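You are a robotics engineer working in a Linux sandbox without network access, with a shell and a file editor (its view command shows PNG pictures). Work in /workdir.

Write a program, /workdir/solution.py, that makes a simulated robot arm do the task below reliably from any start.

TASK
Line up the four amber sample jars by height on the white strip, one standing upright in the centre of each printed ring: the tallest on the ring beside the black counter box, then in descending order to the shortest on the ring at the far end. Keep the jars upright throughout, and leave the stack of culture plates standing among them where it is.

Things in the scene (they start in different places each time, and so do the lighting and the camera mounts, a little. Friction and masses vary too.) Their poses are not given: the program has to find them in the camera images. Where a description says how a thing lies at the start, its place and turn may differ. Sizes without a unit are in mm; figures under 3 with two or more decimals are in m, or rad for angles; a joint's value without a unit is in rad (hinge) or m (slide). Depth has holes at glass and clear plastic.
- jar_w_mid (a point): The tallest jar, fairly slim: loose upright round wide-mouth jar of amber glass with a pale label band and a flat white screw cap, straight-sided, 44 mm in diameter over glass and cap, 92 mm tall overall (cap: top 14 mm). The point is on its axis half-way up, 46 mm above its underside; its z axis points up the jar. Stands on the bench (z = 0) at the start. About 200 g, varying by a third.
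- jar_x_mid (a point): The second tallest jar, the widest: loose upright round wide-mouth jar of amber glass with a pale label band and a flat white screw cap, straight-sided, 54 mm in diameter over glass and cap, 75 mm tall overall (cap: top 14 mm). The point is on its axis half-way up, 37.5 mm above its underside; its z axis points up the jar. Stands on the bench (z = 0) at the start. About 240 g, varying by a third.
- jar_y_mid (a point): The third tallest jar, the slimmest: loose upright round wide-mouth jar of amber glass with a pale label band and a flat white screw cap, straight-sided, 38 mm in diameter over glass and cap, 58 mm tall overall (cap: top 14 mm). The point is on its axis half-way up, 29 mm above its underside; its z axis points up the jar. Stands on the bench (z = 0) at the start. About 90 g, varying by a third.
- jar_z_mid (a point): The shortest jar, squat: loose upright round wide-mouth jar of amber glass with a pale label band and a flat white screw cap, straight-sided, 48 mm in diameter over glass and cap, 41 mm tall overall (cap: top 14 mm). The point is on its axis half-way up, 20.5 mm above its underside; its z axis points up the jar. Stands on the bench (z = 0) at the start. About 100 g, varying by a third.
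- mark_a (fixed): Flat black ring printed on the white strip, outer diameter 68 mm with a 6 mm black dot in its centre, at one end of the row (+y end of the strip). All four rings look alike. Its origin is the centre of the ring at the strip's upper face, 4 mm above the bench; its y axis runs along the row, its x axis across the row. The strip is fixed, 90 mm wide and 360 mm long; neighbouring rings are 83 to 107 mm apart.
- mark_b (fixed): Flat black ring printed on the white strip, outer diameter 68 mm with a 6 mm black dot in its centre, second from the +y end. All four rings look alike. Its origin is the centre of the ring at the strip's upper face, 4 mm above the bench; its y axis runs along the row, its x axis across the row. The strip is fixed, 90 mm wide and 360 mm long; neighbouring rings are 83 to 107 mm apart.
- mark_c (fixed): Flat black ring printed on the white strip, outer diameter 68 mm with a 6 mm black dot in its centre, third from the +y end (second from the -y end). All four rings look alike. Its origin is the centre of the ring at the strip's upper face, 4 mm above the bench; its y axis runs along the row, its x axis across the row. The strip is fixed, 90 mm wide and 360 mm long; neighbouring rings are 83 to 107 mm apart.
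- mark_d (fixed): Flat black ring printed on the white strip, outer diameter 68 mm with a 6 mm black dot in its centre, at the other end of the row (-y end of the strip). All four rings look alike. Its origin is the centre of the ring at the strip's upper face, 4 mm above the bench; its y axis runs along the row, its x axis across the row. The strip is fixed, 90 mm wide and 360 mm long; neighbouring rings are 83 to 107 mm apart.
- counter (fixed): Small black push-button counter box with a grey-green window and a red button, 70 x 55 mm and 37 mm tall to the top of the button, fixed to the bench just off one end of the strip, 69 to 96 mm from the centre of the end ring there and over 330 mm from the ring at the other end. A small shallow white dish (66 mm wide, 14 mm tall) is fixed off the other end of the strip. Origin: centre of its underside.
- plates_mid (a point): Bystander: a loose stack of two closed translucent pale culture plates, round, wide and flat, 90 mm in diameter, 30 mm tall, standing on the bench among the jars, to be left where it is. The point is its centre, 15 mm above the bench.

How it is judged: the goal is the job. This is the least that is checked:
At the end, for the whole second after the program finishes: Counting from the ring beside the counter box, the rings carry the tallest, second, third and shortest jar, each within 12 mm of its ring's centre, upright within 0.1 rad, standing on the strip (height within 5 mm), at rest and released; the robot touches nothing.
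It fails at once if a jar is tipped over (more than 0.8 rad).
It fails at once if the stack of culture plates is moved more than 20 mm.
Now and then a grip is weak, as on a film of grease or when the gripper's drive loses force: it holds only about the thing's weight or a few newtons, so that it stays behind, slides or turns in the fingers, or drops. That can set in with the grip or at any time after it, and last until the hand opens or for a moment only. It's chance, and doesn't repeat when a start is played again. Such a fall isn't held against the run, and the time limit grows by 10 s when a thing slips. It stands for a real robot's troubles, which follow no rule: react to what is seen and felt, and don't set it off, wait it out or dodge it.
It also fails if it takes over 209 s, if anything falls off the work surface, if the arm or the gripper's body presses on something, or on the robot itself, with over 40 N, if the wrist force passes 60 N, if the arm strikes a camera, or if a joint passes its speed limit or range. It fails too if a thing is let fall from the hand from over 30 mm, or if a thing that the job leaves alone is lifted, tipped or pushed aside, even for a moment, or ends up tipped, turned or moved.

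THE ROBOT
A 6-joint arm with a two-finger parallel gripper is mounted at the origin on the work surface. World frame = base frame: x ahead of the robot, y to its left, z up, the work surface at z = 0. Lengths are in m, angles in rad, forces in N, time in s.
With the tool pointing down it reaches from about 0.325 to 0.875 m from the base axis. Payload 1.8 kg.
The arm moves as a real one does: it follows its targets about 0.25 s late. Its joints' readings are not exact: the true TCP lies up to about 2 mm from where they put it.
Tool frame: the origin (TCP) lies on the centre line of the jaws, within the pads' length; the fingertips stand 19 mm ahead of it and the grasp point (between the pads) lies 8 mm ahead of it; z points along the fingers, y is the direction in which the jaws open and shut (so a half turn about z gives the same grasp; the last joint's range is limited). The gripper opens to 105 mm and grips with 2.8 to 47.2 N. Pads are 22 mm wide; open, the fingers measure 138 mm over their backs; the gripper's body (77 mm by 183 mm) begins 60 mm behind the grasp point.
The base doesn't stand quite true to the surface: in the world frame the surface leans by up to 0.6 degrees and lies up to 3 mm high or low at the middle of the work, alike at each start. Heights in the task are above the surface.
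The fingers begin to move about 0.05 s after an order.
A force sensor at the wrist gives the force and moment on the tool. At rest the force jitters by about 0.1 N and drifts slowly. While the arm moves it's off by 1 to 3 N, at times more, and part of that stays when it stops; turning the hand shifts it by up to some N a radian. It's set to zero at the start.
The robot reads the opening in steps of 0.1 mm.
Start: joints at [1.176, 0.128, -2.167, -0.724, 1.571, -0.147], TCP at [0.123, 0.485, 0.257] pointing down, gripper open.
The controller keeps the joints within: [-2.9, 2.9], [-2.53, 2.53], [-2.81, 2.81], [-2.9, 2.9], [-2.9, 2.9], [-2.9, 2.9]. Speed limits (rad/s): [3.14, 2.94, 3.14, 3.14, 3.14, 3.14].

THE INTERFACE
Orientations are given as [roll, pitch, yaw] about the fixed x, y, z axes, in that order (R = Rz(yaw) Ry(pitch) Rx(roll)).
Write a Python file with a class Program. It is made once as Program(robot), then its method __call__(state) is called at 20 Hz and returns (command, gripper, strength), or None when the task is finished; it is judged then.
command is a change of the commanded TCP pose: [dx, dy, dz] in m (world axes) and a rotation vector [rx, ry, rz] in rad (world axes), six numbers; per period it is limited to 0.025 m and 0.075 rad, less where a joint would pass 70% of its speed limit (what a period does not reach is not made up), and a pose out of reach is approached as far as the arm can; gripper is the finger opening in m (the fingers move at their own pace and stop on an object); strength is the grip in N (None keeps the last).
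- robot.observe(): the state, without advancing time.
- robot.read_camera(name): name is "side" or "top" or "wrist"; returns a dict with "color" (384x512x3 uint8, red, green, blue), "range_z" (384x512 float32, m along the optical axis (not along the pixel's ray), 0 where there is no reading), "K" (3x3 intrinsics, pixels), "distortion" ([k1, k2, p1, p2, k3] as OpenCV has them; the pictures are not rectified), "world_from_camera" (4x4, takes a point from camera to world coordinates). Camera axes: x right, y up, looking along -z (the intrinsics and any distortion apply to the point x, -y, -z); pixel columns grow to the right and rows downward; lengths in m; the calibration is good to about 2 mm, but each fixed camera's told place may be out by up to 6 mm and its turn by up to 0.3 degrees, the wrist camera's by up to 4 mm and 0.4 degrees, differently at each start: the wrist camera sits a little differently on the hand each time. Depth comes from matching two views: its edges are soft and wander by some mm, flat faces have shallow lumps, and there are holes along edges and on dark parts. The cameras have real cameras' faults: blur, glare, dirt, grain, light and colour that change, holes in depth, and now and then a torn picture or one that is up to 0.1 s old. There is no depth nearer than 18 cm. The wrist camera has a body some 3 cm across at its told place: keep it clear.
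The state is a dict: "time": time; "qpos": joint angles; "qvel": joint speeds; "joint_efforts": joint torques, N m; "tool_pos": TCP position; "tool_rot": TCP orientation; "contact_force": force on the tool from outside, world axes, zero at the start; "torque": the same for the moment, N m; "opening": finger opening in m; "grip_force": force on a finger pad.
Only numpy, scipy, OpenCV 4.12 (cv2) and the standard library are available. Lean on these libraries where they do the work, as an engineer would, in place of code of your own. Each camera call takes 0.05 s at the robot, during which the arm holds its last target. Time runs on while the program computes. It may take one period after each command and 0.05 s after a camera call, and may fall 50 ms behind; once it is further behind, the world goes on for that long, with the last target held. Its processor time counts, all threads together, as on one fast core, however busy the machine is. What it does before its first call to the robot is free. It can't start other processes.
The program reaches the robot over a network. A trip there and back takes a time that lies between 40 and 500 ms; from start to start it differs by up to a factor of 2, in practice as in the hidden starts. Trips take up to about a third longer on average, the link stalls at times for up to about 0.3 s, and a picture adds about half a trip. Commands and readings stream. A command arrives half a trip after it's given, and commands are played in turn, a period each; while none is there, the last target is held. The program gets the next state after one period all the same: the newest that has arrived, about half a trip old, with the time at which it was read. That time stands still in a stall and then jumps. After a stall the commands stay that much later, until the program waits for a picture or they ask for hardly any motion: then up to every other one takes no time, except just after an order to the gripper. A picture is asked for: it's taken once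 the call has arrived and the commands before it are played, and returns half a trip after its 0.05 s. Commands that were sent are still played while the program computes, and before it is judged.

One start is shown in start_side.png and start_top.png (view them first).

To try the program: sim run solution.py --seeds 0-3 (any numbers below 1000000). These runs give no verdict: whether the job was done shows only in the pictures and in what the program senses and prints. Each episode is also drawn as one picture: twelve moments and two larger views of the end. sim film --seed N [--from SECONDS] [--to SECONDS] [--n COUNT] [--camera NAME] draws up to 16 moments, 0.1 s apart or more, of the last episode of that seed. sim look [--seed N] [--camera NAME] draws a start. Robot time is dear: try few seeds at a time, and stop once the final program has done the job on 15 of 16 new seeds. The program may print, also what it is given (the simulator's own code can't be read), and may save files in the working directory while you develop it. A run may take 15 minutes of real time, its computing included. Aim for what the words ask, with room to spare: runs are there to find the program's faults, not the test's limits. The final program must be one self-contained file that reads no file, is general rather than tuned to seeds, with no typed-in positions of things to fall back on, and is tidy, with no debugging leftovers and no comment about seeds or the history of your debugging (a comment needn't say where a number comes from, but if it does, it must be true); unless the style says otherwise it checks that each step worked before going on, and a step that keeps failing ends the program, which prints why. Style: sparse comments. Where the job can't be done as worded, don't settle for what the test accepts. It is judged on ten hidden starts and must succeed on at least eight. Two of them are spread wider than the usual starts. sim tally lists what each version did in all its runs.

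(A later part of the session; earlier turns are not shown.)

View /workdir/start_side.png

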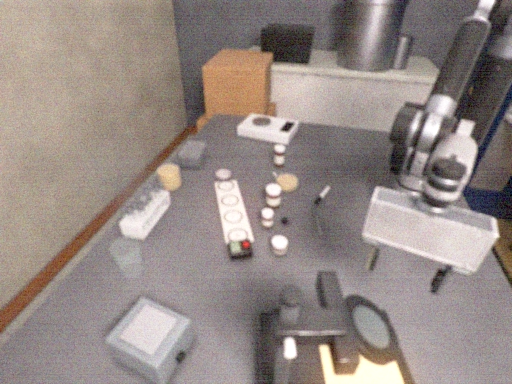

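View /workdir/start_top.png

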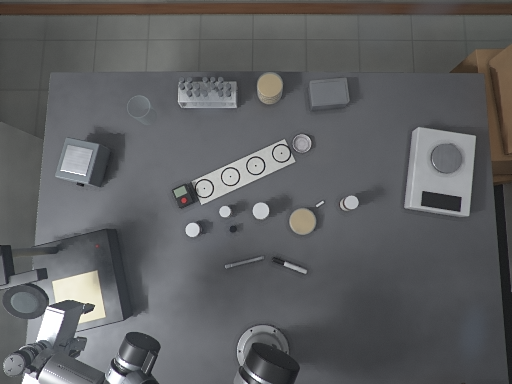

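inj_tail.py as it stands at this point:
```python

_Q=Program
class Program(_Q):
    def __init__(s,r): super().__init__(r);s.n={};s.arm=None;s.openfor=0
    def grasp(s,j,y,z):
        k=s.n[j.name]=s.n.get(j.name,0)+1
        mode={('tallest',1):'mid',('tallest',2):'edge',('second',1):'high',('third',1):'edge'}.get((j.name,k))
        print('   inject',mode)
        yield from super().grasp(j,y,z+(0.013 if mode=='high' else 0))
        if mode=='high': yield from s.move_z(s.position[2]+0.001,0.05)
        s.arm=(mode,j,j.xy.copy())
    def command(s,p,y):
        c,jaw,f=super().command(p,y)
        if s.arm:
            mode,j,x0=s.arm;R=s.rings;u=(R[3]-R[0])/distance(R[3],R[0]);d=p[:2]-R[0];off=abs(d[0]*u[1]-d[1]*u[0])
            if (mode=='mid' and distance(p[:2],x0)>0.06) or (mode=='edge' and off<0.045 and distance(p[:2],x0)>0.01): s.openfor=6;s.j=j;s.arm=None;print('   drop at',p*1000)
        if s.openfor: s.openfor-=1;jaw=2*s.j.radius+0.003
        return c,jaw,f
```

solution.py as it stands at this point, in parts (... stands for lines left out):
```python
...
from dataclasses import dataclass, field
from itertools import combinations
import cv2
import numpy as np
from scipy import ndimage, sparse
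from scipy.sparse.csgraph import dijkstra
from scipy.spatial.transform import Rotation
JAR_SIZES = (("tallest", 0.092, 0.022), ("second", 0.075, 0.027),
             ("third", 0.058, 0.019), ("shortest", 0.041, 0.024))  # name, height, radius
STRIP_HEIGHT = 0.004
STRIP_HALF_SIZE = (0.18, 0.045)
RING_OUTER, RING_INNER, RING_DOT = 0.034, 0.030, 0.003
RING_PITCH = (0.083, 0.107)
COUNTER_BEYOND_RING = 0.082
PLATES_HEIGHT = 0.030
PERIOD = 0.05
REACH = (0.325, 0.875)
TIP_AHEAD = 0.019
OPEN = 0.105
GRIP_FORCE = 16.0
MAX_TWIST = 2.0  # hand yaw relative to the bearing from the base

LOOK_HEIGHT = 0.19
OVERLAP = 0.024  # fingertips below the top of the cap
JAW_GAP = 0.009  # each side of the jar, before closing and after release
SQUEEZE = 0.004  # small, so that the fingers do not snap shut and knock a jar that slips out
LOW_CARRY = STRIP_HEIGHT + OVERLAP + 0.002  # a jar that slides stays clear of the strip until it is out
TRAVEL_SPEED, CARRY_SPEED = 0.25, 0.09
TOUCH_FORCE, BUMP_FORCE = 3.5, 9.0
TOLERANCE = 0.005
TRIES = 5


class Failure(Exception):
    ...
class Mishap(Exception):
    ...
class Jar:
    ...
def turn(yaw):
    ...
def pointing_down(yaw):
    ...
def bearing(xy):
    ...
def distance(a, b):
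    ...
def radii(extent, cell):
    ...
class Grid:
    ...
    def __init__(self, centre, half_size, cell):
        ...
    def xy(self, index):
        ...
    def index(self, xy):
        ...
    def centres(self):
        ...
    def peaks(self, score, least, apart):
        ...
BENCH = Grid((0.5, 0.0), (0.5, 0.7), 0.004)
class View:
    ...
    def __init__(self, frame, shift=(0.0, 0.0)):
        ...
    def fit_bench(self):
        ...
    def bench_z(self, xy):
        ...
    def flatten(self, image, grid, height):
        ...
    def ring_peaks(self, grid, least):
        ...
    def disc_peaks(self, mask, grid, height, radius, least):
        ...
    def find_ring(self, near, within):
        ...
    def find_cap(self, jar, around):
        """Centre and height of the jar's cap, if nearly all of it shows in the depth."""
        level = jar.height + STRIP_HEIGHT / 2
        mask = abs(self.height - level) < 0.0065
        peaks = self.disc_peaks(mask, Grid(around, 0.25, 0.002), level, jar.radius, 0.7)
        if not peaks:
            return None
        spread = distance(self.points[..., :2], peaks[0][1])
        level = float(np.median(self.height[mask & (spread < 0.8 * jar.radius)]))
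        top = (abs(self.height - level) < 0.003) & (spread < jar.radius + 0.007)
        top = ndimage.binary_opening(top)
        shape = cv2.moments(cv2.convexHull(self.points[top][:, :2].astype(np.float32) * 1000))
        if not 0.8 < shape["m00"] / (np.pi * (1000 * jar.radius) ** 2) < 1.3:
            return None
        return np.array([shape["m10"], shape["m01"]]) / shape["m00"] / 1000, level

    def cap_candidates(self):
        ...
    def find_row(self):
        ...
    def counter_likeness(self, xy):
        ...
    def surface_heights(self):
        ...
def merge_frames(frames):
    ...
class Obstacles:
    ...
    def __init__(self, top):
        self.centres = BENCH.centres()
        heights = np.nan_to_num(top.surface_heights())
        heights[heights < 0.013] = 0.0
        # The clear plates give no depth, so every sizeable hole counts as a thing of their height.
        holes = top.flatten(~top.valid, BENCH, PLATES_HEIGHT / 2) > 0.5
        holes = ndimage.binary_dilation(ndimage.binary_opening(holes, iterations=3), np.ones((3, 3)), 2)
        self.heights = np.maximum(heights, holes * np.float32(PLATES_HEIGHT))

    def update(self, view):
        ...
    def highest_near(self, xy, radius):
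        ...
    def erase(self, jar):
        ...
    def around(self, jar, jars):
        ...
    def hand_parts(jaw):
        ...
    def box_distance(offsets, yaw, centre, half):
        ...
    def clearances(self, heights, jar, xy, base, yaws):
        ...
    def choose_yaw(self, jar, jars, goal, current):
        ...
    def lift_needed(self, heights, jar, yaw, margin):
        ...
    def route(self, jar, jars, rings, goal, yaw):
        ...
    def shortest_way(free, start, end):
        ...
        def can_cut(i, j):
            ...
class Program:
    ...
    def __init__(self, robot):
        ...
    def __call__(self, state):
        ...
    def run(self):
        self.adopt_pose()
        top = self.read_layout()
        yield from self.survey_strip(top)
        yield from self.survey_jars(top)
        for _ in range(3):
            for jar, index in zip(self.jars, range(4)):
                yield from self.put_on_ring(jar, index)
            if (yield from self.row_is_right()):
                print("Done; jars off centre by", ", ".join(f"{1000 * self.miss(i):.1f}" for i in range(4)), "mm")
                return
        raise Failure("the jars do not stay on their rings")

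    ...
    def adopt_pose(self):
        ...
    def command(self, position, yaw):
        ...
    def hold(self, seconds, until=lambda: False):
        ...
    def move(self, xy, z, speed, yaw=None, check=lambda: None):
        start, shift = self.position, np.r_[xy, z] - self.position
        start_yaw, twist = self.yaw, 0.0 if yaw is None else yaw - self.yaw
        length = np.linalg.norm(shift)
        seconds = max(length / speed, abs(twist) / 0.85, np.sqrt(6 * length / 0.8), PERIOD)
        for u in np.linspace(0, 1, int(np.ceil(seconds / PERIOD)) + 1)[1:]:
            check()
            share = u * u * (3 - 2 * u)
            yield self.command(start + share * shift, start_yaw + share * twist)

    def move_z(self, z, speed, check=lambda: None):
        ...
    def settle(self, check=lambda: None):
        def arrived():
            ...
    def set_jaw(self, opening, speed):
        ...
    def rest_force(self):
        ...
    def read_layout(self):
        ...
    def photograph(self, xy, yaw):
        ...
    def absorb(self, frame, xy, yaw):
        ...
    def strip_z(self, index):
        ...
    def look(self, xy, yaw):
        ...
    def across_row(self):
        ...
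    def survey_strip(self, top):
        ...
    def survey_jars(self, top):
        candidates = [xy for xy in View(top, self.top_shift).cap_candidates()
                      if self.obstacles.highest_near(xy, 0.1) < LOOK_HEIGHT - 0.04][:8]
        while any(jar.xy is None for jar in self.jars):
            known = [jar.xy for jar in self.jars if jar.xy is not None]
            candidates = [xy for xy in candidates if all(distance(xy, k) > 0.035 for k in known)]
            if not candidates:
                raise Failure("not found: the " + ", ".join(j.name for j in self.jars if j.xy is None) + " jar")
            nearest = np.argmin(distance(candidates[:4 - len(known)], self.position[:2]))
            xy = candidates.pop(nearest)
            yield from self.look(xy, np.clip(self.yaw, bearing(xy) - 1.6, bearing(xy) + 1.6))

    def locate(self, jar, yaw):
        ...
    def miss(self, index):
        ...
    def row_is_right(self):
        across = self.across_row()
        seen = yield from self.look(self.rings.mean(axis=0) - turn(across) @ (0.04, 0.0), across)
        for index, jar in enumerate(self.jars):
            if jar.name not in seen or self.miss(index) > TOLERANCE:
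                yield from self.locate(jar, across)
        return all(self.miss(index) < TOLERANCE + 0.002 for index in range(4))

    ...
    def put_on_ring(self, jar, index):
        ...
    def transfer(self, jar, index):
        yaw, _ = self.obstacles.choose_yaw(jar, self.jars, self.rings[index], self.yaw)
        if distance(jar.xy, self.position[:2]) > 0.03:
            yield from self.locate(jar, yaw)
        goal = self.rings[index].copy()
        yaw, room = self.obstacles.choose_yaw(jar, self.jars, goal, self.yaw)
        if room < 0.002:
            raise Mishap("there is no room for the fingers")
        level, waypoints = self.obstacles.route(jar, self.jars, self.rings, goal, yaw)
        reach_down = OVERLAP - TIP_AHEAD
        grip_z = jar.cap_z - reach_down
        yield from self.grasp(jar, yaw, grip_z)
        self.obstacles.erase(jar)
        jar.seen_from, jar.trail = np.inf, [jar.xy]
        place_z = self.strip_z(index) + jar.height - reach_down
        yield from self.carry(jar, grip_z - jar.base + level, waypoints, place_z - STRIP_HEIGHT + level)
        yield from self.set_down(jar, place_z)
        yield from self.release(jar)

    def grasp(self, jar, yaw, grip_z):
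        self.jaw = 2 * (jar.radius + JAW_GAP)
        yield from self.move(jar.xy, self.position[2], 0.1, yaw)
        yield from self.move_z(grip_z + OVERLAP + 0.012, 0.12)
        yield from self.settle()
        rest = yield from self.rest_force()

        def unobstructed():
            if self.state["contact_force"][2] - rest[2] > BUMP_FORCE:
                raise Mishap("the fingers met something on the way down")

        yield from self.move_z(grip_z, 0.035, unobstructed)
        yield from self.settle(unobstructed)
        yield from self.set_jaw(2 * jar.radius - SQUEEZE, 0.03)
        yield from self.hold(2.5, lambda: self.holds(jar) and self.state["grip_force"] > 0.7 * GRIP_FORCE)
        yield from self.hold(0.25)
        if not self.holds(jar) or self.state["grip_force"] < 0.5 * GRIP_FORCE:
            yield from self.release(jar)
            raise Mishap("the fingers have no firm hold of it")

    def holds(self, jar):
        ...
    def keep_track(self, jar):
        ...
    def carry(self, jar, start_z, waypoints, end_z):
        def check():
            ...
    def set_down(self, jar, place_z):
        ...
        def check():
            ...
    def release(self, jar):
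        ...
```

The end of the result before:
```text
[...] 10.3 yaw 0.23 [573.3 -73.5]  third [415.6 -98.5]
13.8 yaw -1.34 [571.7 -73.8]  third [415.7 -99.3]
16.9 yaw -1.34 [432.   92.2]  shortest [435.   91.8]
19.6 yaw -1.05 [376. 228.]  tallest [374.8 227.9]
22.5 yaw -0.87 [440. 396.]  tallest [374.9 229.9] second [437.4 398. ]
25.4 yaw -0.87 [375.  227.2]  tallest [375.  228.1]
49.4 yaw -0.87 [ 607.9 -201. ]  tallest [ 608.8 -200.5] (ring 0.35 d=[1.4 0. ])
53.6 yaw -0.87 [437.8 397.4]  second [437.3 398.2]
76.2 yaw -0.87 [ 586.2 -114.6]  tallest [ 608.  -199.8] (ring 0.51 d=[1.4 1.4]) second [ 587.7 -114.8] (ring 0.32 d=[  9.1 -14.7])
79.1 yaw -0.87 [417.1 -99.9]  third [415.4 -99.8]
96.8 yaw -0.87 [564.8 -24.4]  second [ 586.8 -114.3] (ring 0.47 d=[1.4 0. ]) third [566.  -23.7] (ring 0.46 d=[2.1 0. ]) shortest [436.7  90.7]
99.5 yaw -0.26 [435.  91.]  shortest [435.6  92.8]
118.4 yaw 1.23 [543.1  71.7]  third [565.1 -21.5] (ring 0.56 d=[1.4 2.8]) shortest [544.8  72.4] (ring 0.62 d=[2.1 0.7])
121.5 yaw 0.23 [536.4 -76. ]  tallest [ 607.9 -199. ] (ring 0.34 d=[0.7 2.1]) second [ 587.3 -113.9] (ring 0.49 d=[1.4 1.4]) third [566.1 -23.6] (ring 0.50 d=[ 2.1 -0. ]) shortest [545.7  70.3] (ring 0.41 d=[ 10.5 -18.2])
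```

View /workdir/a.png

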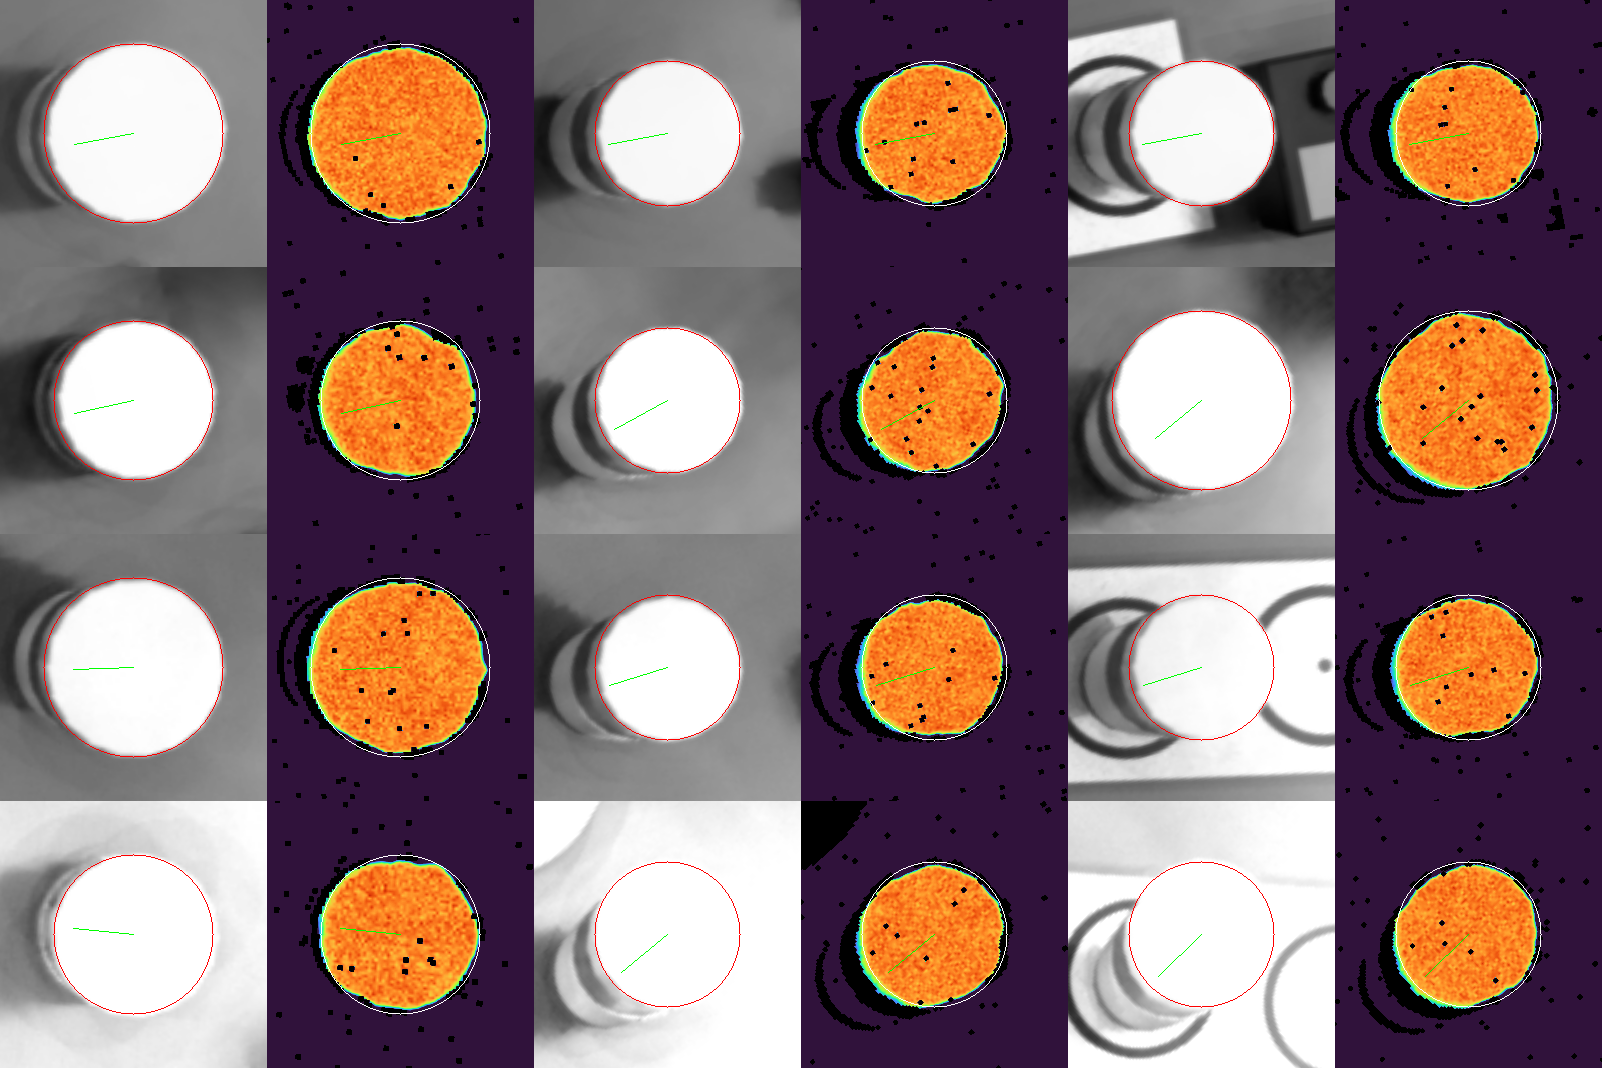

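```bash
cd /workdir; cat > t4.py <<'E'
import pickle,sys,glob,numpy as np
from solution import *
np.set_printoptions(precision=2,suppress=True,linewidth=200)
jars=[Jar(*s) for s in JAR_SIZES];ims=[]
for f in sorted(glob.glob('d/r_*')):
  fr,log,ev=pickle.load(open(f,'rb'));S=[];A=[]
  top=View(merge_frames(fr[:3]));row=top.find_row()
  white = top.grey > cv2.medianBlur(top.grey.astype(np.uint8), 61) + 12
  found=[]
  for _, height, radius in JAR_SIZES:
      found+=top.disc_peaks(white * np.where(top.valid, abs(top.height - height) < 0.011, 0.6),BENCH,height,radius,.3)
  sc=[max(s for s,p in found if distance(p,c)<.001) for c in top.cap_candidates()[:6]]
  rs=[]
  for c in fr[3:6]:
    v=View(c)
    for i in(1,2): rs+=[max([s for s,_ in v.ring_peaks(Grid(row[i],.06,.0007),.2)],default=0)]
  for c in fr[6:]:
    xy=c['st']['tool_pos'][:2];v=View(c)
    for j in jars:
        l=j.height+.002;m=abs(v.height-l)<.0065
        p=v.disc_peaks(m,Grid(xy,.03+.045,.002),l,j.radius,.4)
        if p and distance(p[0][1],xy)<.03:
            sp=distance(v.points[...,:2],p[0][1]);l=np.median(v.height[m&(sp<.8*j.radius)])
            t=ndimage.binary_opening((abs(v.height-l)<.003)&(sp<j.radius+.007))
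            S.append(p[0][0]);A.append(cv2.contourArea(cv2.convexHull(v.points[t][:,:2].astype(np.float32)*1000))/np.pi/(j.radius*1000)**2)
  print(f,'top',np.array(sc),'rings',np.array(rs),'disc %.2f area %.2f-%.2f'%(min(S),min(A),max(A)))
  ims.append(cv2.applyColorMap(np.clip(Obstacles(top).heights[::-1,::-1]*700,0,255).astype(np.uint8),cv2.COLORMAP_TURBO))
cv2.imwrite('a.png',cv2.resize(np.hstack(ims[:2]),None,fx=2.5,fy=2.5,interpolation=cv2.INTER_NEAREST))
h=Obstacles(top).heights;print((h[10:130:6,245:345:6]*100).round().astype(int)[::-1,::-1])
E
python3 t4.py
```

View /workdir/a.png

```text
d/r_363550.pkl top [0.95 0.88 0.87 0.87 0.64 0.62] rings [0.95 0.96 0.95 0.96 0.94 0.96] disc 0.98 area 0.87-0.92
d/r_364479.pkl top [0.96 0.85 0.8  0.75 0.65 0.65] rings [0.94 0.95 0.95 0.96 0.93 0.95] disc 0.99 area 0.86-0.93
d/r_367028.pkl top [0.97 0.93 0.93 0.81 0.66 0.59] rings [0.94 0.93 0.94 0.93 0.93 0.93] disc 0.99 area 0.88-0.90
d/r_372343.pkl top [0.95 0.91 0.89 0.78 0.76 0.64] rings [0.96 0.96 0.96 0.96 0.96 0.95] disc 0.98 area 0.87-0.93
d/r_375739.pkl top [0.97 0.91 0.9  0.88 0.63 0.62] rings [0.93 0.92 0.89 0.94 0.92 0.93] disc 0.98 area 0.86-0.91
d/r_375755.pkl top [0.91 0.91 0.9  0.86 0.66 0.63] rings [0.96 0.95 0.96 0.94 0.97 0.94] disc 0.99 area 0.88-0.94
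d/r_382843.pkl top [0.93 0.9  0.87 0.81 0.61 0.55] rings [0.94 0.93 0.95 0.94 0.94 0.91] disc 0.98 area 0.86-0.92
d/r_383835.pkl top [0.93 0.92 0.87 0.86 0.76 0.63] rings [0.93 0.92 0.95 0.93 0.92 0.93] disc 0.98 area 0.87-0.93
d/r_389834.pkl top [0.92 0.89 0.86 0.84 0.67 0.62] rings [0.95 0.96 0.96 0.95 0.95 0.96] disc 0.99 area 0.89-0.92
d/r_395790.pkl top [0.93 0.93 0.91 0.88 0.64 0.64] rings [0.94 0.94 0.94 0.95 0.93 0.94] disc 0.98 area 0.86-0.91
d/r_402258.pkl top [0.97 0.91 0.89 0.87 0.67 0.64] rings [0.95 0.96 0.94 0.96 0.94 0.96] disc 0.99 area 0.87-0.93
d/r_403111.pkl top [0.98 0.97 0.9  0.86 0.65 0.64] rings [0.95 0.94 0.94 0.9  0.95 0.94] disc 0.99 area 0.88-0.93
[[ 0  0  0  0  0  0  0  0  0  0  0  0  0  0  0  3  3]
 [ 0  0  0  0  0  0  0  0  0  0  0  0  0  0  0  0  0]
 [ 0  0  0  0  0  0  0  0  0  0  0  0  0  0  0  0  0]
 [ 0  0  0  0  0  0  0  0  0  0  0  0  0  0  0  0  0]
 [ 0  0  0  0  0  0  0  0  0  0  0  0  0  0  0  0  0]
 [ 0  0  0  0  0  7  8  0  0  0  0  0  0  0  0  0  0]
 [ 0  0  8  8  8  8  7  0  0  0  0  0  0  0  0  0  0]
 [33  8  8  8  8  0  8  7  0  0  0  0  0  0  7  7  0]
 [ 7  0  8  7  7  8  8  8  0  0  0  0  0  0  0  0  0]
 [ 8  8  7 32 32  8  7  8  0  0  0  0  0  0  0  0  0]
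 [ 8 33 32 32  0  8  7  8  7  0  0  0  0  0  0  0  0]
 [ 7  8  8 29  7  7  7  0  7  0  0  0  0  0  0  0  0]
 [29  8  7  7 27  7  8  7 41  0  0  0  0  0  0  0  0]
 [ 8  7  8  8  8  8  7  8 41 41  0  0  0  0  0  0  0]
 [26  0  0 26  0  8  8 41 41  0  0  0  0  0  0  0 47]
 [ 0  0  0  0  0  0  8 49 49 46  0  0  0  0  0  0 49]
 [ 0  0  0  0  0  8  8 49 49 49 48 47 45  0  0 48 49]
 [ 0  0  0  0  8  7  0  0  0 47 48 48 48 47 46 49 50]
 [ 0  0  0  0  0  0  0 27  0  0  0  0  0  0  0  0  0]
 [ 0  0  0  0  0  0  0  0  3  0  0  0  0  0  0  0  0]]
```

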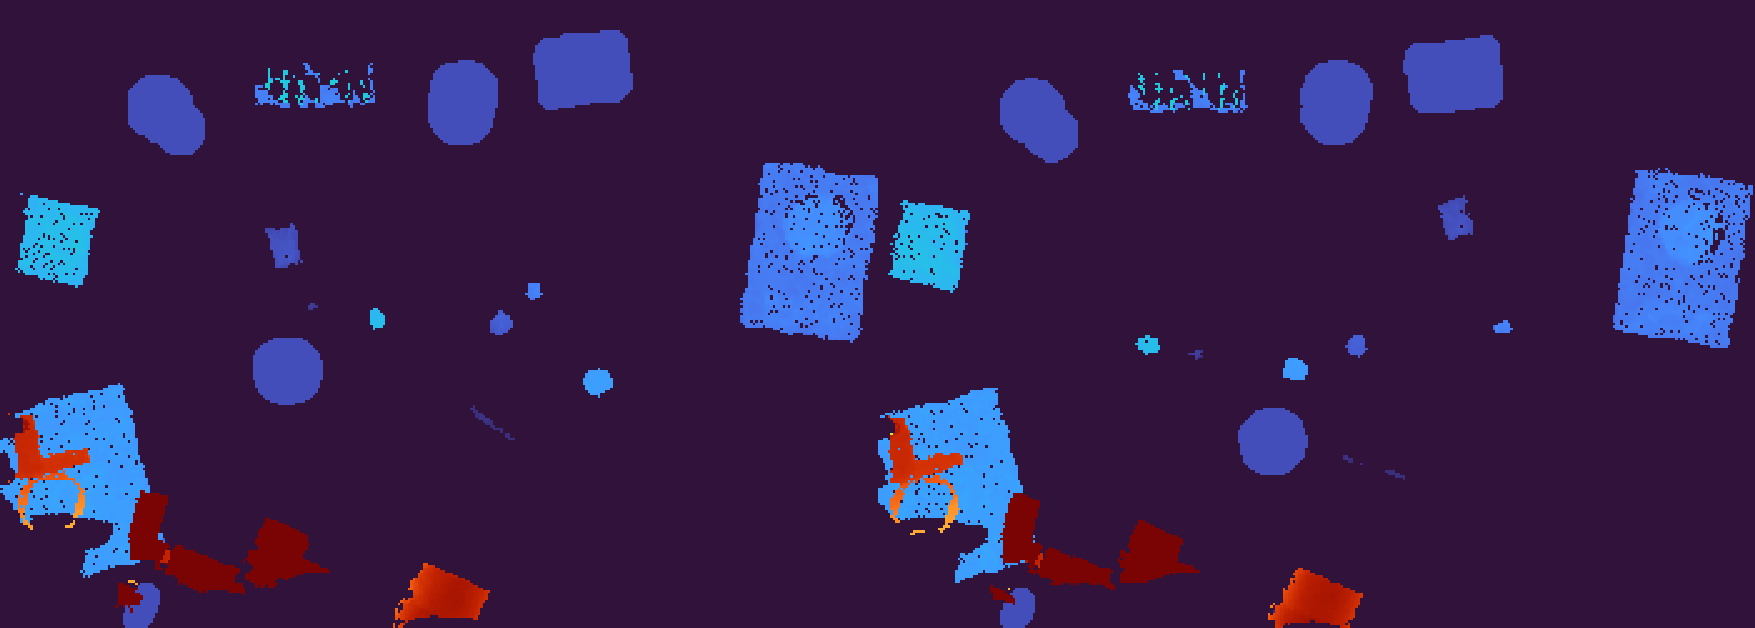

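```bash
cd /workdir; python3 - <<'E'
s=open('solution.py').read()
def rep(a,b):
    global s
    assert s.count(a)==1,a
    s=s.replace(a,b)
rep("        heights[heights < 0.013] = 0.0\n","        heights[(heights < 0.013) | (heights > 0.36)] = 0.0  # depth noise, and the arm itself\n")
rep("highest_near(xy, 0.1) < LOOK_HEIGHT - 0.04][:8]","highest_near(xy, 0.12) < LOOK_HEIGHT - 0.04][:10]")
rep("if not 0.8 < shape","if not 0.75 < shape")
rep("< 0.011, 0.6)","< 0.011, 0.8)")
rep("OVERLAP + 0.002  #","OVERLAP + 0.004  #")
rep('''        for u in np.linspace(0, 1, int(np.ceil(seconds / PERIOD)) + 1)[1:]:
            check()
            share = u * u * (3 - 2 * u)
            yield self.command(start + share * shift, start_yaw + share * twist)
''','''        inner = min(REACH[0] + 0.005, np.hypot(*start[:2]), np.hypot(*xy))
        for u in np.linspace(0, 1, int(np.ceil(seconds / PERIOD)) + 1)[1:]:
            check()
            share = u * u * (3 - 2 * u)
            position = start + share * shift
            position[:2] *= max(1.0, inner / np.hypot(*position[:2]))
            yield self.command(position, start_yaw + share * twist)
''')
rep('''            for jar, index in zip(self.jars, range(4)):''','''            for index, jar in enumerate(self.jars):''')
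rep('''        yield from self.move_z(grip_z, 0.035, unobstructed)
        yield from self.settle(unobstructed)
''','''        yield from self.move_z(grip_z, 0.035, unobstructed)
        if not (yield from self.settle(unobstructed)):
            raise Mishap("the hand did not get to it")
''')
open('solution.py','w').write(s)
E
cat > t5.py <<'E'
import pickle,glob,numpy as np
from solution import *
for f in sorted(glob.glob('d/r_*')):
  fr,log,ev=pickle.load(open(f,'rb'))
  m=merge_frames(fr[:3]);top=View(m);true=top.cap_candidates()[:4];ranks=[]
  for t in true:
    d=m['range_z'].copy();d[(distance(top.points[...,:2],t)<.03)&(top.height>.02)]=0
    v=View({**m,'range_z':d});ob=Obstacles(v)
    c=[xy for xy in v.cap_candidates() if ob.highest_near(xy,.12)<.15]
    ranks.append(next((i for i,p in enumerate(c) if distance(p,t)<.03),None))
  print(f,(np.array(true)*1000).round().tolist(),ranks)
E
python3 t5.py; sed -n '330,640p' solution.py
```

```text
d/r_363550.pkl [[392.0, -256.0], [484.0, -100.0], [492.0, 100.0], [536.0, -152.0]] [3, 3, 3, 3]
d/r_364479.pkl [[452.0, 272.0], [412.0, 32.0], [448.0, -64.0], [480.0, -300.0]] [2, 2, 2, 3]
d/r_367028.pkl [[344.0, 276.0], [316.0, -292.0], [552.0, 232.0], [564.0, 0.0]] [3, 3, 3, 3]
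d/r_372343.pkl [[476.0, -184.0], [328.0, 300.0], [424.0, -16.0], [436.0, -96.0]] [4, 2, 2, 3]
d/r_375739.pkl [[432.0, 152.0], [480.0, -140.0], [480.0, -224.0], [452.0, 292.0]] [3, 3, 3, 3]
d/r_375755.pkl [[416.0, 280.0], [324.0, -284.0], [528.0, -16.0], [448.0, 196.0]] [3, 3, 3, 3]
d/r_382843.pkl [[500.0, -272.0], [432.0, -196.0], [456.0, 208.0], [468.0, -60.0]] [3, 3, 3, 3]
d/r_383835.pkl [[456.0, -168.0], [368.0, 228.0], [496.0, -32.0], [292.0, 360.0]] [4, 3, 3, 4]
d/r_389834.pkl [[400.0, 384.0], [440.0, -196.0], [436.0, 84.0], [392.0, 152.0]] [3, 3, 3, 3]
d/r_395790.pkl [[432.0, 88.0], [436.0, 388.0], [372.0, 220.0], [412.0, -100.0]] [3, 3, 3, 3]
d/r_402258.pkl [[408.0, 184.0], [424.0, -188.0], [368.0, -320.0], [436.0, 324.0]] [3, 3, 3, 3]
d/r_403111.pkl [[372.0, 228.0], [328.0, 308.0], [452.0, 84.0], [448.0, -252.0]] [3, 3, 3, 3]

    def lift_needed(self, heights, jar, yaw, margin):
        """For each cell, how high the jar's underside must be to be carried there."""
        n = int(0.13 / BENCH.cell)
        offsets = np.moveaxis(np.mgrid[-n:n + 1, -n:n + 1], 0, -1) * BENCH.cell
        # A jar that slides in the fingers can hang lower by their whole overlap.
        parts = [(distance(offsets, 0.0) < jar.radius + margin, -OVERLAP - 0.003)]
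        for centre, half, underside in self.hand_parts(2 * jar.radius):
            parts.append((self.box_distance(offsets, yaw, centre, half) < margin,
                          jar.height - OVERLAP + underside - 0.012))
        millimetres = np.clip(np.ceil(heights * 1000), 0, 255).astype(np.uint8)
        return np.max([cv2.dilate(millimetres, outline.astype(np.uint8)) / 1000 - underside
                       for outline, underside in parts], axis=0)

    def route(self, jar, jars, rings, goal, yaw):
        """Carrying height and waypoints of the lowest way to the goal without a long detour."""
        lift = self.lift_needed(self.around(jar, jars), jar, yaw, 0.009)
        # A jar that drops onto the strip's edge may topple: if possible, cross it only beside the goal.
        row = bearing(rings[-1] - rings[0])
        near_strip = self.box_distance(self.centres - rings.mean(axis=0), row, 0.0, STRIP_HALF_SIZE) < jar.radius
        off_lane = abs((self.centres - goal) @ turn(row)[:, 0]) > 0.02
        lift[near_strip & off_lane] = np.maximum(lift[near_strip & off_lane], LOW_CARRY + 0.001)
        reach = distance(self.centres, 0.0)
        allowed = (reach > min(REACH[0] + 0.01, np.hypot(*jar.xy) - 0.006)) & (reach < REACH[1] - 0.01)
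        allowed &= distance(self.centres, jar.xy) + distance(self.centres, goal) < distance(jar.xy, goal) + 0.25
        start, end = tuple(BENCH.index(jar.xy)), tuple(BENCH.index(goal))
        for level in np.arange(LOW_CARRY, 0.15, 0.002):
            labels, _ = ndimage.label(allowed & (lift <= level))
            if labels[start] and labels[start] == labels[end]:
                return level, [*BENCH.xy(self.shortest_way(labels == labels[start], start, end))[1:-1], goal]
        raise Failure(f"there is no free way for the {jar.name} jar")

    @staticmethod
    def shortest_way(free, start, end):
        """Corners of a short way through the free cells that keeps off their edge where it can."""
        room = np.minimum(ndimage.distance_transform_edt(free), 5.0)
        cells = np.argwhere(np.pad(free[1:-1, 1:-1], 1))
        number = np.full(free.shape, -1)
        number[tuple(cells.T)] = np.arange(len(cells))
        toll = 1.0 + 0.5 * (5.0 - room[tuple(cells.T)]) ** 2
        links = []
        for step in ((0, 1), (1, 0), (1, 1), (1, -1)):
            other = number[tuple((cells + step).T)]
            own = np.flatnonzero(other >= 0)
            links.append((np.hypot(*step) * (toll[own] + toll[other[own]]), own, other[own]))
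        cost, first, second = map(np.concatenate, zip(*links))
        graph = sparse.csr_matrix((cost, (first, second)), shape=(len(cells),) * 2)
        _, towards = dijkstra(graph, directed=False, indices=number[end], return_predecessors=True)
        way = [number[start]]
        while way[-1] != number[end]:
            way.append(towards[way[-1]])
        way = cells[way]

        def can_cut(i, j):
            line = np.round(np.linspace(way[i], way[j], j - i + 1)).astype(int)
            return (room[tuple(line.T)] >= np.maximum(room[tuple(way[i:j + 1].T)] - 1.5, 1.0)).all()

        corners = [0]
        while corners[-1] < len(way) - 1:
            corners.append(next(j for j in range(len(way) - 1, 0, -1) if can_cut(corners[-1], j)))
        return way[corners]


class Program:
    """The steps are generators that yield one command per period."""

    def __init__(self, robot):
        self.robot = robot
        self.jars = [Jar(*size) for size in JAR_SIZES]
        self.rings = self.obstacles = self.top_shift = None
        self.ring_sightings = [[] for _ in self.jars]
        self.camera_shift = np.zeros(2)  # correction of the wrist camera's place, in the hand's frame
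        self.jaw = OPEN
        self.state = self.position = self.rotation = self.yaw = None
        self.steps = self.run()

    def __call__(self, state):
        self.state = state
        try:
            return next(self.steps, None)
        except (Failure, Mishap) as reason:
            print(f"Stopped: {reason}")
            return None

    def run(self):
        self.adopt_pose()
        top = self.read_layout()
        yield from self.survey_strip(top)
        yield from self.survey_jars(top)
        for _ in range(3):
            for index, jar in enumerate(self.jars):
                yield from self.put_on_ring(jar, index)
            if (yield from self.row_is_right()):
                print("Done; jars off centre by", ", ".join(f"{1000 * self.miss(i):.1f}" for i in range(4)), "mm")
                return
        raise Failure("the jars do not stay on their rings")

    # Motion

    def adopt_pose(self):
        """With the arm at rest, take its measured pose as the commanded one."""
        self.position = np.array(self.state["tool_pos"])
        self.rotation = Rotation.from_euler("xyz", self.state["tool_rot"])
        self.yaw = self.state["tool_rot"][2]

    def command(self, position, yaw):
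        rotation = pointing_down(yaw)
        change = np.r_[position - self.position, (rotation * self.rotation.inv()).as_rotvec()]
        self.position, self.rotation, self.yaw = position, rotation, yaw
        return change, self.jaw, GRIP_FORCE

    def hold(self, seconds, until=lambda: False):
        for _ in range(round(seconds / PERIOD)):
            if until():
                return True
            yield self.command(self.position, self.yaw)
        return until()

    def move(self, xy, z, speed, yaw=None, check=lambda: None):
        start, shift = self.position, np.r_[xy, z] - self.position
        start_yaw, twist = self.yaw, 0.0 if yaw is None else yaw - self.yaw
        length = np.linalg.norm(shift)
        seconds = max(length / speed, abs(twist) / 0.85, np.sqrt(6 * length / 0.8), PERIOD)
        inner = min(REACH[0] + 0.005, np.hypot(*start[:2]), np.hypot(*xy))
        for u in np.linspace(0, 1, int(np.ceil(seconds / PERIOD)) + 1)[1:]:
            check()
            share = u * u * (3 - 2 * u)
            position = start + share * shift
            position[:2] *= max(1.0, inner / np.hypot(*position[:2]))
            yield self.command(position, start_yaw + share * twist)

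    def move_z(self, z, speed, check=lambda: None):
        yield from self.move(self.position[:2], z, speed, check=check)

    def settle(self, check=lambda: None):
        def arrived():
            check()
            lag = (Rotation.from_euler("xyz", self.state["tool_rot"]) * self.rotation.inv()).magnitude()
            return (distance(self.state["tool_pos"], self.position) < 0.002 and lag < 0.01
                    and abs(self.state["qvel"]).max() < 0.01)

        return (yield from self.hold(4.0, arrived))

    def set_jaw(self, opening, speed):
        for self.jaw in np.linspace(self.jaw, opening, int(abs(opening - self.jaw) / speed / PERIOD) + 2)[1:]:
            yield self.command(self.position, self.yaw)

    def rest_force(self):
        readings = []
        for _ in range(4):
            yield self.command(self.position, self.yaw)
            readings.append(self.state["contact_force"])
        return np.mean(readings, axis=0)

    # Seeing

    def read_layout(self):
        for tries_left in reversed(range(3)):
            frame = merge_frames([self.robot.read_camera("top") for _ in range(3)])
            try:
                self.rings = View(frame).find_row()
                return frame
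            except Mishap:
                if not tries_left:
                    raise

    def photograph(self, xy, yaw):
        """Bring the open hand above xy and take a wrist picture there."""
        xy = xy * np.clip(np.hypot(*xy), REACH[0] + 0.005, REACH[1] - 0.03) / np.hypot(*xy)
        if self.position[2] < LOOK_HEIGHT - 0.02:
            yield from self.move_z(LOOK_HEIGHT, 0.15)
        self.jaw = OPEN
        yield from self.move(xy, LOOK_HEIGHT, TRAVEL_SPEED, yaw)
        yield from self.settle()
        frame = self.robot.read_camera("wrist")
        self.state = self.robot.observe()
        self.adopt_pose()
        return frame

    def absorb(self, frame, xy, yaw):
        """Update the map, rings and jars from a picture taken above xy; return the jars seen."""
        view = View(frame, turn(yaw) @ self.camera_shift)
        self.obstacles.update(view)
        seen = []
        for jar in self.jars:
            cap = view.find_cap(jar, xy)
            if cap is None:
                continue
            seen.append(jar.name)
            centre, level = cap
            if jar.xy is not None:
                if distance(centre, xy) > jar.seen_from + 0.02 and distance(centre, jar.xy) < 0.008:
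                    continue
                self.obstacles.erase(jar)
            jar.xy, jar.seen_from = centre, distance(centre, xy)
            jar.cap_z, jar.base = view.bench_z(centre) + level, level - jar.height
        for index, sightings in enumerate(self.ring_sightings):
            covered = any(j.xy is not None and distance(j.xy, self.rings[index]) < 0.06 for j in self.jars)
            ring = None if covered else view.find_ring(self.rings[index], 0.012)
            if ring is not None:
                sightings.append((*ring, 1 / (0.06 ** 2 + distance(ring, xy) ** 2), view.bench_z(ring)))
                table = np.array(sightings)
                self.rings[index] = np.average(table[:, :2], axis=0, weights=table[:, 2])
        return seen

    def strip_z(self, index):
        table = np.array(self.ring_sightings[index])
        return np.average(table[:, 3], weights=table[:, 2]) + STRIP_HEIGHT

    def look(self, xy, yaw):
        frame = yield from self.photograph(xy, yaw)
        try:
            return self.absorb(frame, self.position[:2], self.yaw)
        except Mishap:
            return []

    def across_row(self):
        """Yaw at which the row runs across the wrist picture."""
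        along = self.rings[3] - self.rings[0]
        return bearing(along * np.sign(along[1])) - np.pi / 2

    def survey_strip(self, top):
        """Measure the rings, and the wrist camera's offset from pictures taken half a turn apart."""
        middle, across = self.rings.mean(axis=0), self.across_row()
        yield from self.move((self.position[:2] + middle) / 2, self.position[2], TRAVEL_SPEED)
        shots, terms, places = [], [], []
        for twist in (np.pi / 2, 0.0, -np.pi / 2, np.pi / 4, -np.pi / 4):
            frame = yield from self.photograph(middle, across + twist)
            shots.append((frame, self.position[:2], self.yaw))
            view = View(frame)
            for index in (1, 2):
                ring = view.find_ring(self.rings[index], 0.03)
                if ring is not None:
                    terms.append(np.c_[-turn(self.yaw), np.kron(np.eye(2)[index - 1], np.eye(2))])
                    places.append(ring)
            if len(places) >= 5:
                break
        else:
            raise Failure("the wrist camera does not find the rings")
        fit = np.linalg.lstsq(np.vstack(terms), np.concatenate(places), rcond=None)[0]
        self.camera_shift = fit[:2]
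        self.top_shift = (fit[2:].reshape(2, 2) - self.rings[1:3]).mean(axis=0)
        self.rings = self.rings + self.top_shift
        self.obstacles = Obstacles(View(top, self.top_shift))
        for shot in shots:
            self.absorb(*shot)
        for index, sightings in enumerate(self.ring_sightings):
            if not sightings:
                yield from self.look(self.rings[index], across)
            if not sightings:
                raise Failure(f"the wrist camera does not find ring {index + 1}")

    def survey_jars(self, top):
        candidates = [xy for xy in View(top, self.top_shift).cap_candidates()
                      if self.obstacles.highest_near(xy, 0.12) < LOOK_HEIGHT - 0.04][:10]
        while any(jar.xy is None for jar in self.jars):
            known = [jar.xy for jar in self.jars if jar.xy is not None]
            candidates = [xy for xy in candidates if all(distance(xy, k) > 0.035 for k in known)]
            if not candidates:
                raise Failure("not found: the " + ", ".join(j.name for j in self.jars if j.xy is None) + " jar")
            nearest = np.argmin(distance(candidates[:4 - len(known)], self.position[:2]))
            xy = candidates.pop(nearest)
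            yield from self.look(xy, np.clip(self.yaw, bearing(xy) - 1.6, bearing(xy) + 1.6))

    def locate(self, jar, yaw):
        """Measure the jar from straight above; if it is not there, search nearby and back along its way."""
        nearby = [jar.xy + turn(yaw) @ offset for offset in ((0, 0), (-0.07, 0.0), (0.0, 0.07), (0.0, -0.07))]
        for xy in nearby[:2] + jar.trail[::-1] + nearby[2:]:
            if jar.name in (yield from self.look(xy, yaw)):
                if distance(jar.xy, self.position[:2]) > 0.03:
                    yield from self.look(jar.xy, yaw)
                jar.trail = []
                return
        raise Failure(f"the {jar.name} jar is not to be seen standing upright")

    def miss(self, index):
        return distance(self.jars[index].xy, self.rings[index])

    def row_is_right(self):
        across = self.across_row()
        seen = yield from self.look(self.rings.mean(axis=0) - turn(across) @ (0.04, 0.0), across)
        for index, jar in enumerate(self.jars):
            if jar.name not in seen or self.miss(index) > TOLERANCE:
                yield from self.locate(jar, across)
        return all(self.miss(index) < TOLERANCE + 0.002 for index in range(4))

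    # Handling

    def put_on_ring(self, jar, index):
        for _ in range(TRIES):
            if self.miss(index) < TOLERANCE:
                return
            try:
                yield from self.transfer(jar, index)
            except Mishap as reason:
                print(f"The {jar.name} jar: {reason}")
            yield from self.locate(jar, self.yaw)
        if self.miss(index) >= TOLERANCE:
            raise Failure(f"the {jar.name} jar is not on its ring after {TRIES} tries")

    def transfer(self, jar, index):
        yaw, _ = self.obstacles.choose_yaw(jar, self.jars, self.rings[index], self.yaw)
        if distance(jar.xy, self.position[:2]) > 0.03:
            yield from self.locate(jar, yaw)
        goal = self.rings[index].copy()
        yaw, room = self.obstacles.choose_yaw(jar, self.jars, goal, self.yaw)
        if room < 0.002:
            raise Mishap("there is no room for the fingers")
        level, waypoints = self.obstacles.route(jar, self.jars, self.rings, goal, yaw)
        reach_down = OVERLAP - TIP_AHEAD
        grip_z = jar.cap_z - reach_down
```

```bash
cd /workdir; python3 - <<'E'
s=open('solution.py').read()
def rep(a,b):
    global s
    assert s.count(a)==1,a
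    s=s.replace(a,b)
rep('''        for self.jaw in np.linspace(self.jaw, opening, int(abs(opening - self.jaw) / speed / PERIOD) + 2)[1:]:
''','''        for jaw in np.linspace(self.jaw, opening, int(abs(opening - self.jaw) / speed / PERIOD) + 2)[1:]:
            self.jaw = jaw
''')
rep('''        self.rings = self.obstacles = self.top_shift = None
''','''        self.rings = self.obstacles = None
        self.top_shift = np.zeros(2)  # correction of the top camera's place
''')
rep('''        table = np.array(self.ring_sightings[index])
        return np.average(table[:, 3], weights=table[:, 2]) + STRIP_HEIGHT
''','''        return self.mean_sighting(index)[2]
''') if False else None
rep('''                sightings.append((*ring, 1 / (0.06 ** 2 + distance(ring, xy) ** 2), view.bench_z(ring)))
                table = np.array(sightings)
                self.rings[index] = np.average(table[:, :2], axis=0, weights=table[:, 2])
        return seen

    def strip_z(self, index):
        table = np.array(self.ring_sightings[index])
        return np.average(table[:, 3], weights=table[:, 2]) + STRIP_HEIGHT
''','''                weight = 1 / (0.06 ** 2 + distance(ring, xy) ** 2)
                sightings.append(((*ring, view.bench_z(ring) + STRIP_HEIGHT), weight))
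                self.rings[index] = self.ring_centre(index)[:2]
        return seen

    def ring_centre(self, index):
        points, weights = zip(*self.ring_sightings[index])
        return np.average(points, axis=0, weights=weights)
''')
rep("self.strip_z(index)","self.ring_centre(index)[2]")
open('solution.py','w').write(s)
s=open('inj_tail.py').read()
s=s.replace("{('tallest',1):'mid',('tallest',2):'edge',('second',1):'high',('third',1):'edge'}","{('tallest',1):'mid',('third',1):'mid'}")
s+='''    def carry(s,j,a,w,b):
        if j.name=='second' and s.n[j.name]==1: w=[*w[:-1],w[-1]+[0,.008]]
        yield from super().carry(j,a,w,b)
'''
open('inj_tail.py','w').write(s)
E
cat solution.py dbg_tail.py inj_tail.py > inj.py; sim run inj.py --seeds 13,14 | grep -v yaw
```

```text
seed 13: ran (157.72 s, 2.36 s of it while the program computed)
  peaks (forces smoothed over 0.04 s; joint_speed as a share of its limit): {'wrist_N': 14.2, 'joint_speed': 0.4}
  printed:
       route 0.032 [[436.0, 228.0], [468.0, 168.0], [488.0, 100.0], [456.0, -12.0], [528.0, -40.0], [534.0, -40.0]]
       inject mid
    29.0 grasped 43.7 16.0 [3.4 1.1 0.3]
    The tallest jar: it slipped out of the fingers
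    32.3 located tallest [378.1 385. ] base -0.4 miss [-156.2  425.4]
       route 0.032 [[436.0, 228.0], [468.0, 168.0], [488.0, 100.0], [456.0, -12.0], [528.0, -40.0], [534.0, -40.0]]
       inject None
    37.6 grasped 43.7 16.0 [3.3 1.2 0.4]
    49.7 down cmd -1.0 meas -0.6 [-2.7  0.3 14. ]
    53.2 located tallest [535.8 -40.9] base 3.5 miss [ 1.5 -0.6]
    55.9 located second [419.8  85.6] base -0.4 miss [-138.4   34.3]
       route 0.032 [[558.0, 51.0]]
       inject None
    61.4 grasped 53.6 16.0 [ 3.3  0.9 -0.1]
    69.5 down cmd -0.4 meas 0.1 [-2.2  0.2 14.1]
    72.9 located second [560.   59.3] base 3.6 miss [1.7 8. ]
       route 0.032 [[558.0, 51.0]]
       inject None
    78.4 grasped 53.6 16.0 [ 3.2  1.1 -0.2]
    85.3 down cmd -0.8 meas -0.3 [-2.3 -0.3 12.5]
    88.7 located second [559.6  51.6] base 3.7 miss [1.3 0.3]
    91.8 located third [ 393.6 -166.6] base -0.3 miss [-187.9 -310.9]
       route 0.032 [[504.0, 156.0], [572.0, 148.0], [582.0, 144.0]]
       inject mid
    97.5 grasped 37.7 16.0 [3.5 1.  0.2]
       drop at [ 414.3 -106.3   85.4]
    The third jar: it slipped out of the fingers
    106.0 located third [ 400.7 -121. ] base -0.2 miss [-180.9 -265.2]
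       route 0.032 [[508.0, 160.0], [582.0, 144.0]]
       inject None
    111.8 grasped 37.7 16.0 [3.7 0.6 0.5]
    122.2 down cmd -0.4 meas 0.1 [-1.7 -0.3 10.2]
    125.9 located third [583.3 145.2] base 3.7 miss [1.7 0.9]
    129.3 located shortest [ 422.5 -302.1] base -0.4 miss [-184.1 -538.4]
       route 0.032 [[592.0, -180.0], [684.0, 184.0], [676.0, 216.0], [607.0, 236.0]]
       inject None
    134.9 grasped 47.6 16.0 [3.5 1.  0.1]
    149.3 down cmd -0.8 meas -0.3 [-1.6 -0.7  8.2]
    153.1 located shortest [607.9 237.1] base 3.6 miss [1.3 0.8]
    Done; jars off centre by 1.6, 1.4, 1.9, 1.6 mm
    /workdir/d/r_400432.pkl shift [-1.8  2.7]
seed 14: ran (181.77 s, 2.38 s of it while the program computed)
  peaks (forces smoothed over 0.04 s; joint_speed as a share of its limit): {'wrist_N': 13.52, 'joint_speed': 0.4}
  printed:
    27.7 located tallest [ 390.9 -224.6] base 0.1 miss [-133.7 -255.9]
       route 0.034 [[412.0, -180.0], [512.0, -64.0], [525.0, 31.0]]
       inject mid
    33.7 grasped 43.7 16.0 [-0.   0.7  0.3]
       drop at [ 419.8 -170.9  118. ]
    The tallest jar: it slipped out of the fingers
    41.3 located tallest [ 424.6 -190.6] base 0.1 miss [-100.  -221.8]
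       route 0.034 [[424.0, -168.0], [512.0, -64.0], [525.0, 31.0]]
       inject None
    47.8 grasped 43.7 16.0 [0.1 0.4 0.5]
    59.1 down cmd -0.9 meas -0.5 [-1.6 -0.2 11.7]
    63.3 located tallest [525.6  31.2] base 4.1 miss [ 1. -0.]
    66.4 located second [509.2 200. ] base 0.1 miss [-34.7 263.2]
       route 0.032 [[556.0, 188.0], [628.0, 76.0], [624.0, -40.0], [544.0, -63.0]]
       inject None
    72.4 grasped 53.6 16.0 [-0.1  0.4  0.7]
    85.0 down cmd -0.5 meas -0.0 [-2.4  0.  14.3]
    89.3 located second [544.8 -54.9] base 4.2 miss [0.9 8.3]
       route 0.032 [[544.0, -63.0]]
       inject None
    95.3 grasped 53.6 16.0 [0.1 0.4 0.3]
    103.5 down cmd -0.5 meas -0.1 [-2.1 -0.  14.3]
    107.7 located second [545.2 -63.7] base 4.1 miss [ 1.2 -0.6]
    111.4 located third [392.7 153. ] base 0.2 miss [-171.3  314.1]
       route 0.032 [[496.0, 188.0], [552.0, 184.0], [640.0, 36.0], [636.0, -140.0], [564.0, -161.0]]
       inject mid
    118.1 grasped 37.6 16.0 [-0.2  0.4 -0.1]
       drop at [453.6 173.6  84.7]
    The third jar: it slipped out of the fingers
    128.3 located third [437.7 162.2] base 0.1 miss [-126.4  323.4]
       route 0.032 [[480.0, 188.0], [552.0, 184.0], [640.0, 36.0], [636.0, -140.0], [564.0, -161.0]]
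       inject None
    134.5 grasped 37.6 16.0 [-0.1  0.3 -0.2]
    148.9 down cmd -0.2 meas 0.2 [-1.4  0.8 12. ]
    153.3 located third [ 565.8 -162.1] base 4.1 miss [ 1.7 -1. ]
    156.2 located shortest [ 472.2 -221.2] base -0.1 miss [-109.8   29.3]
       route 0.032 [[508.0, -264.0], [582.0, -251.0]]
       inject None
    162.6 grasped 47.6 16.0 [ 0.1  0.4 -0.4]
    171.8 down cmd -0.6 meas -0.1 [-1.   0.3  8.9]
    176.1 located shortest [ 584.  -251.8] base 3.9 miss [ 2.  -1.2]
    Done; jars off centre by 1.0, 1.4, 2.0, 2.4 mm
    /workdir/d/r_396518.pkl shift [0.7 0.2]
seed 13 drawn, picture: /workdir/pics/film_29_13.png
seed 14 drawn, picture: /workdir/pics/film_29_14.png
2 run
```

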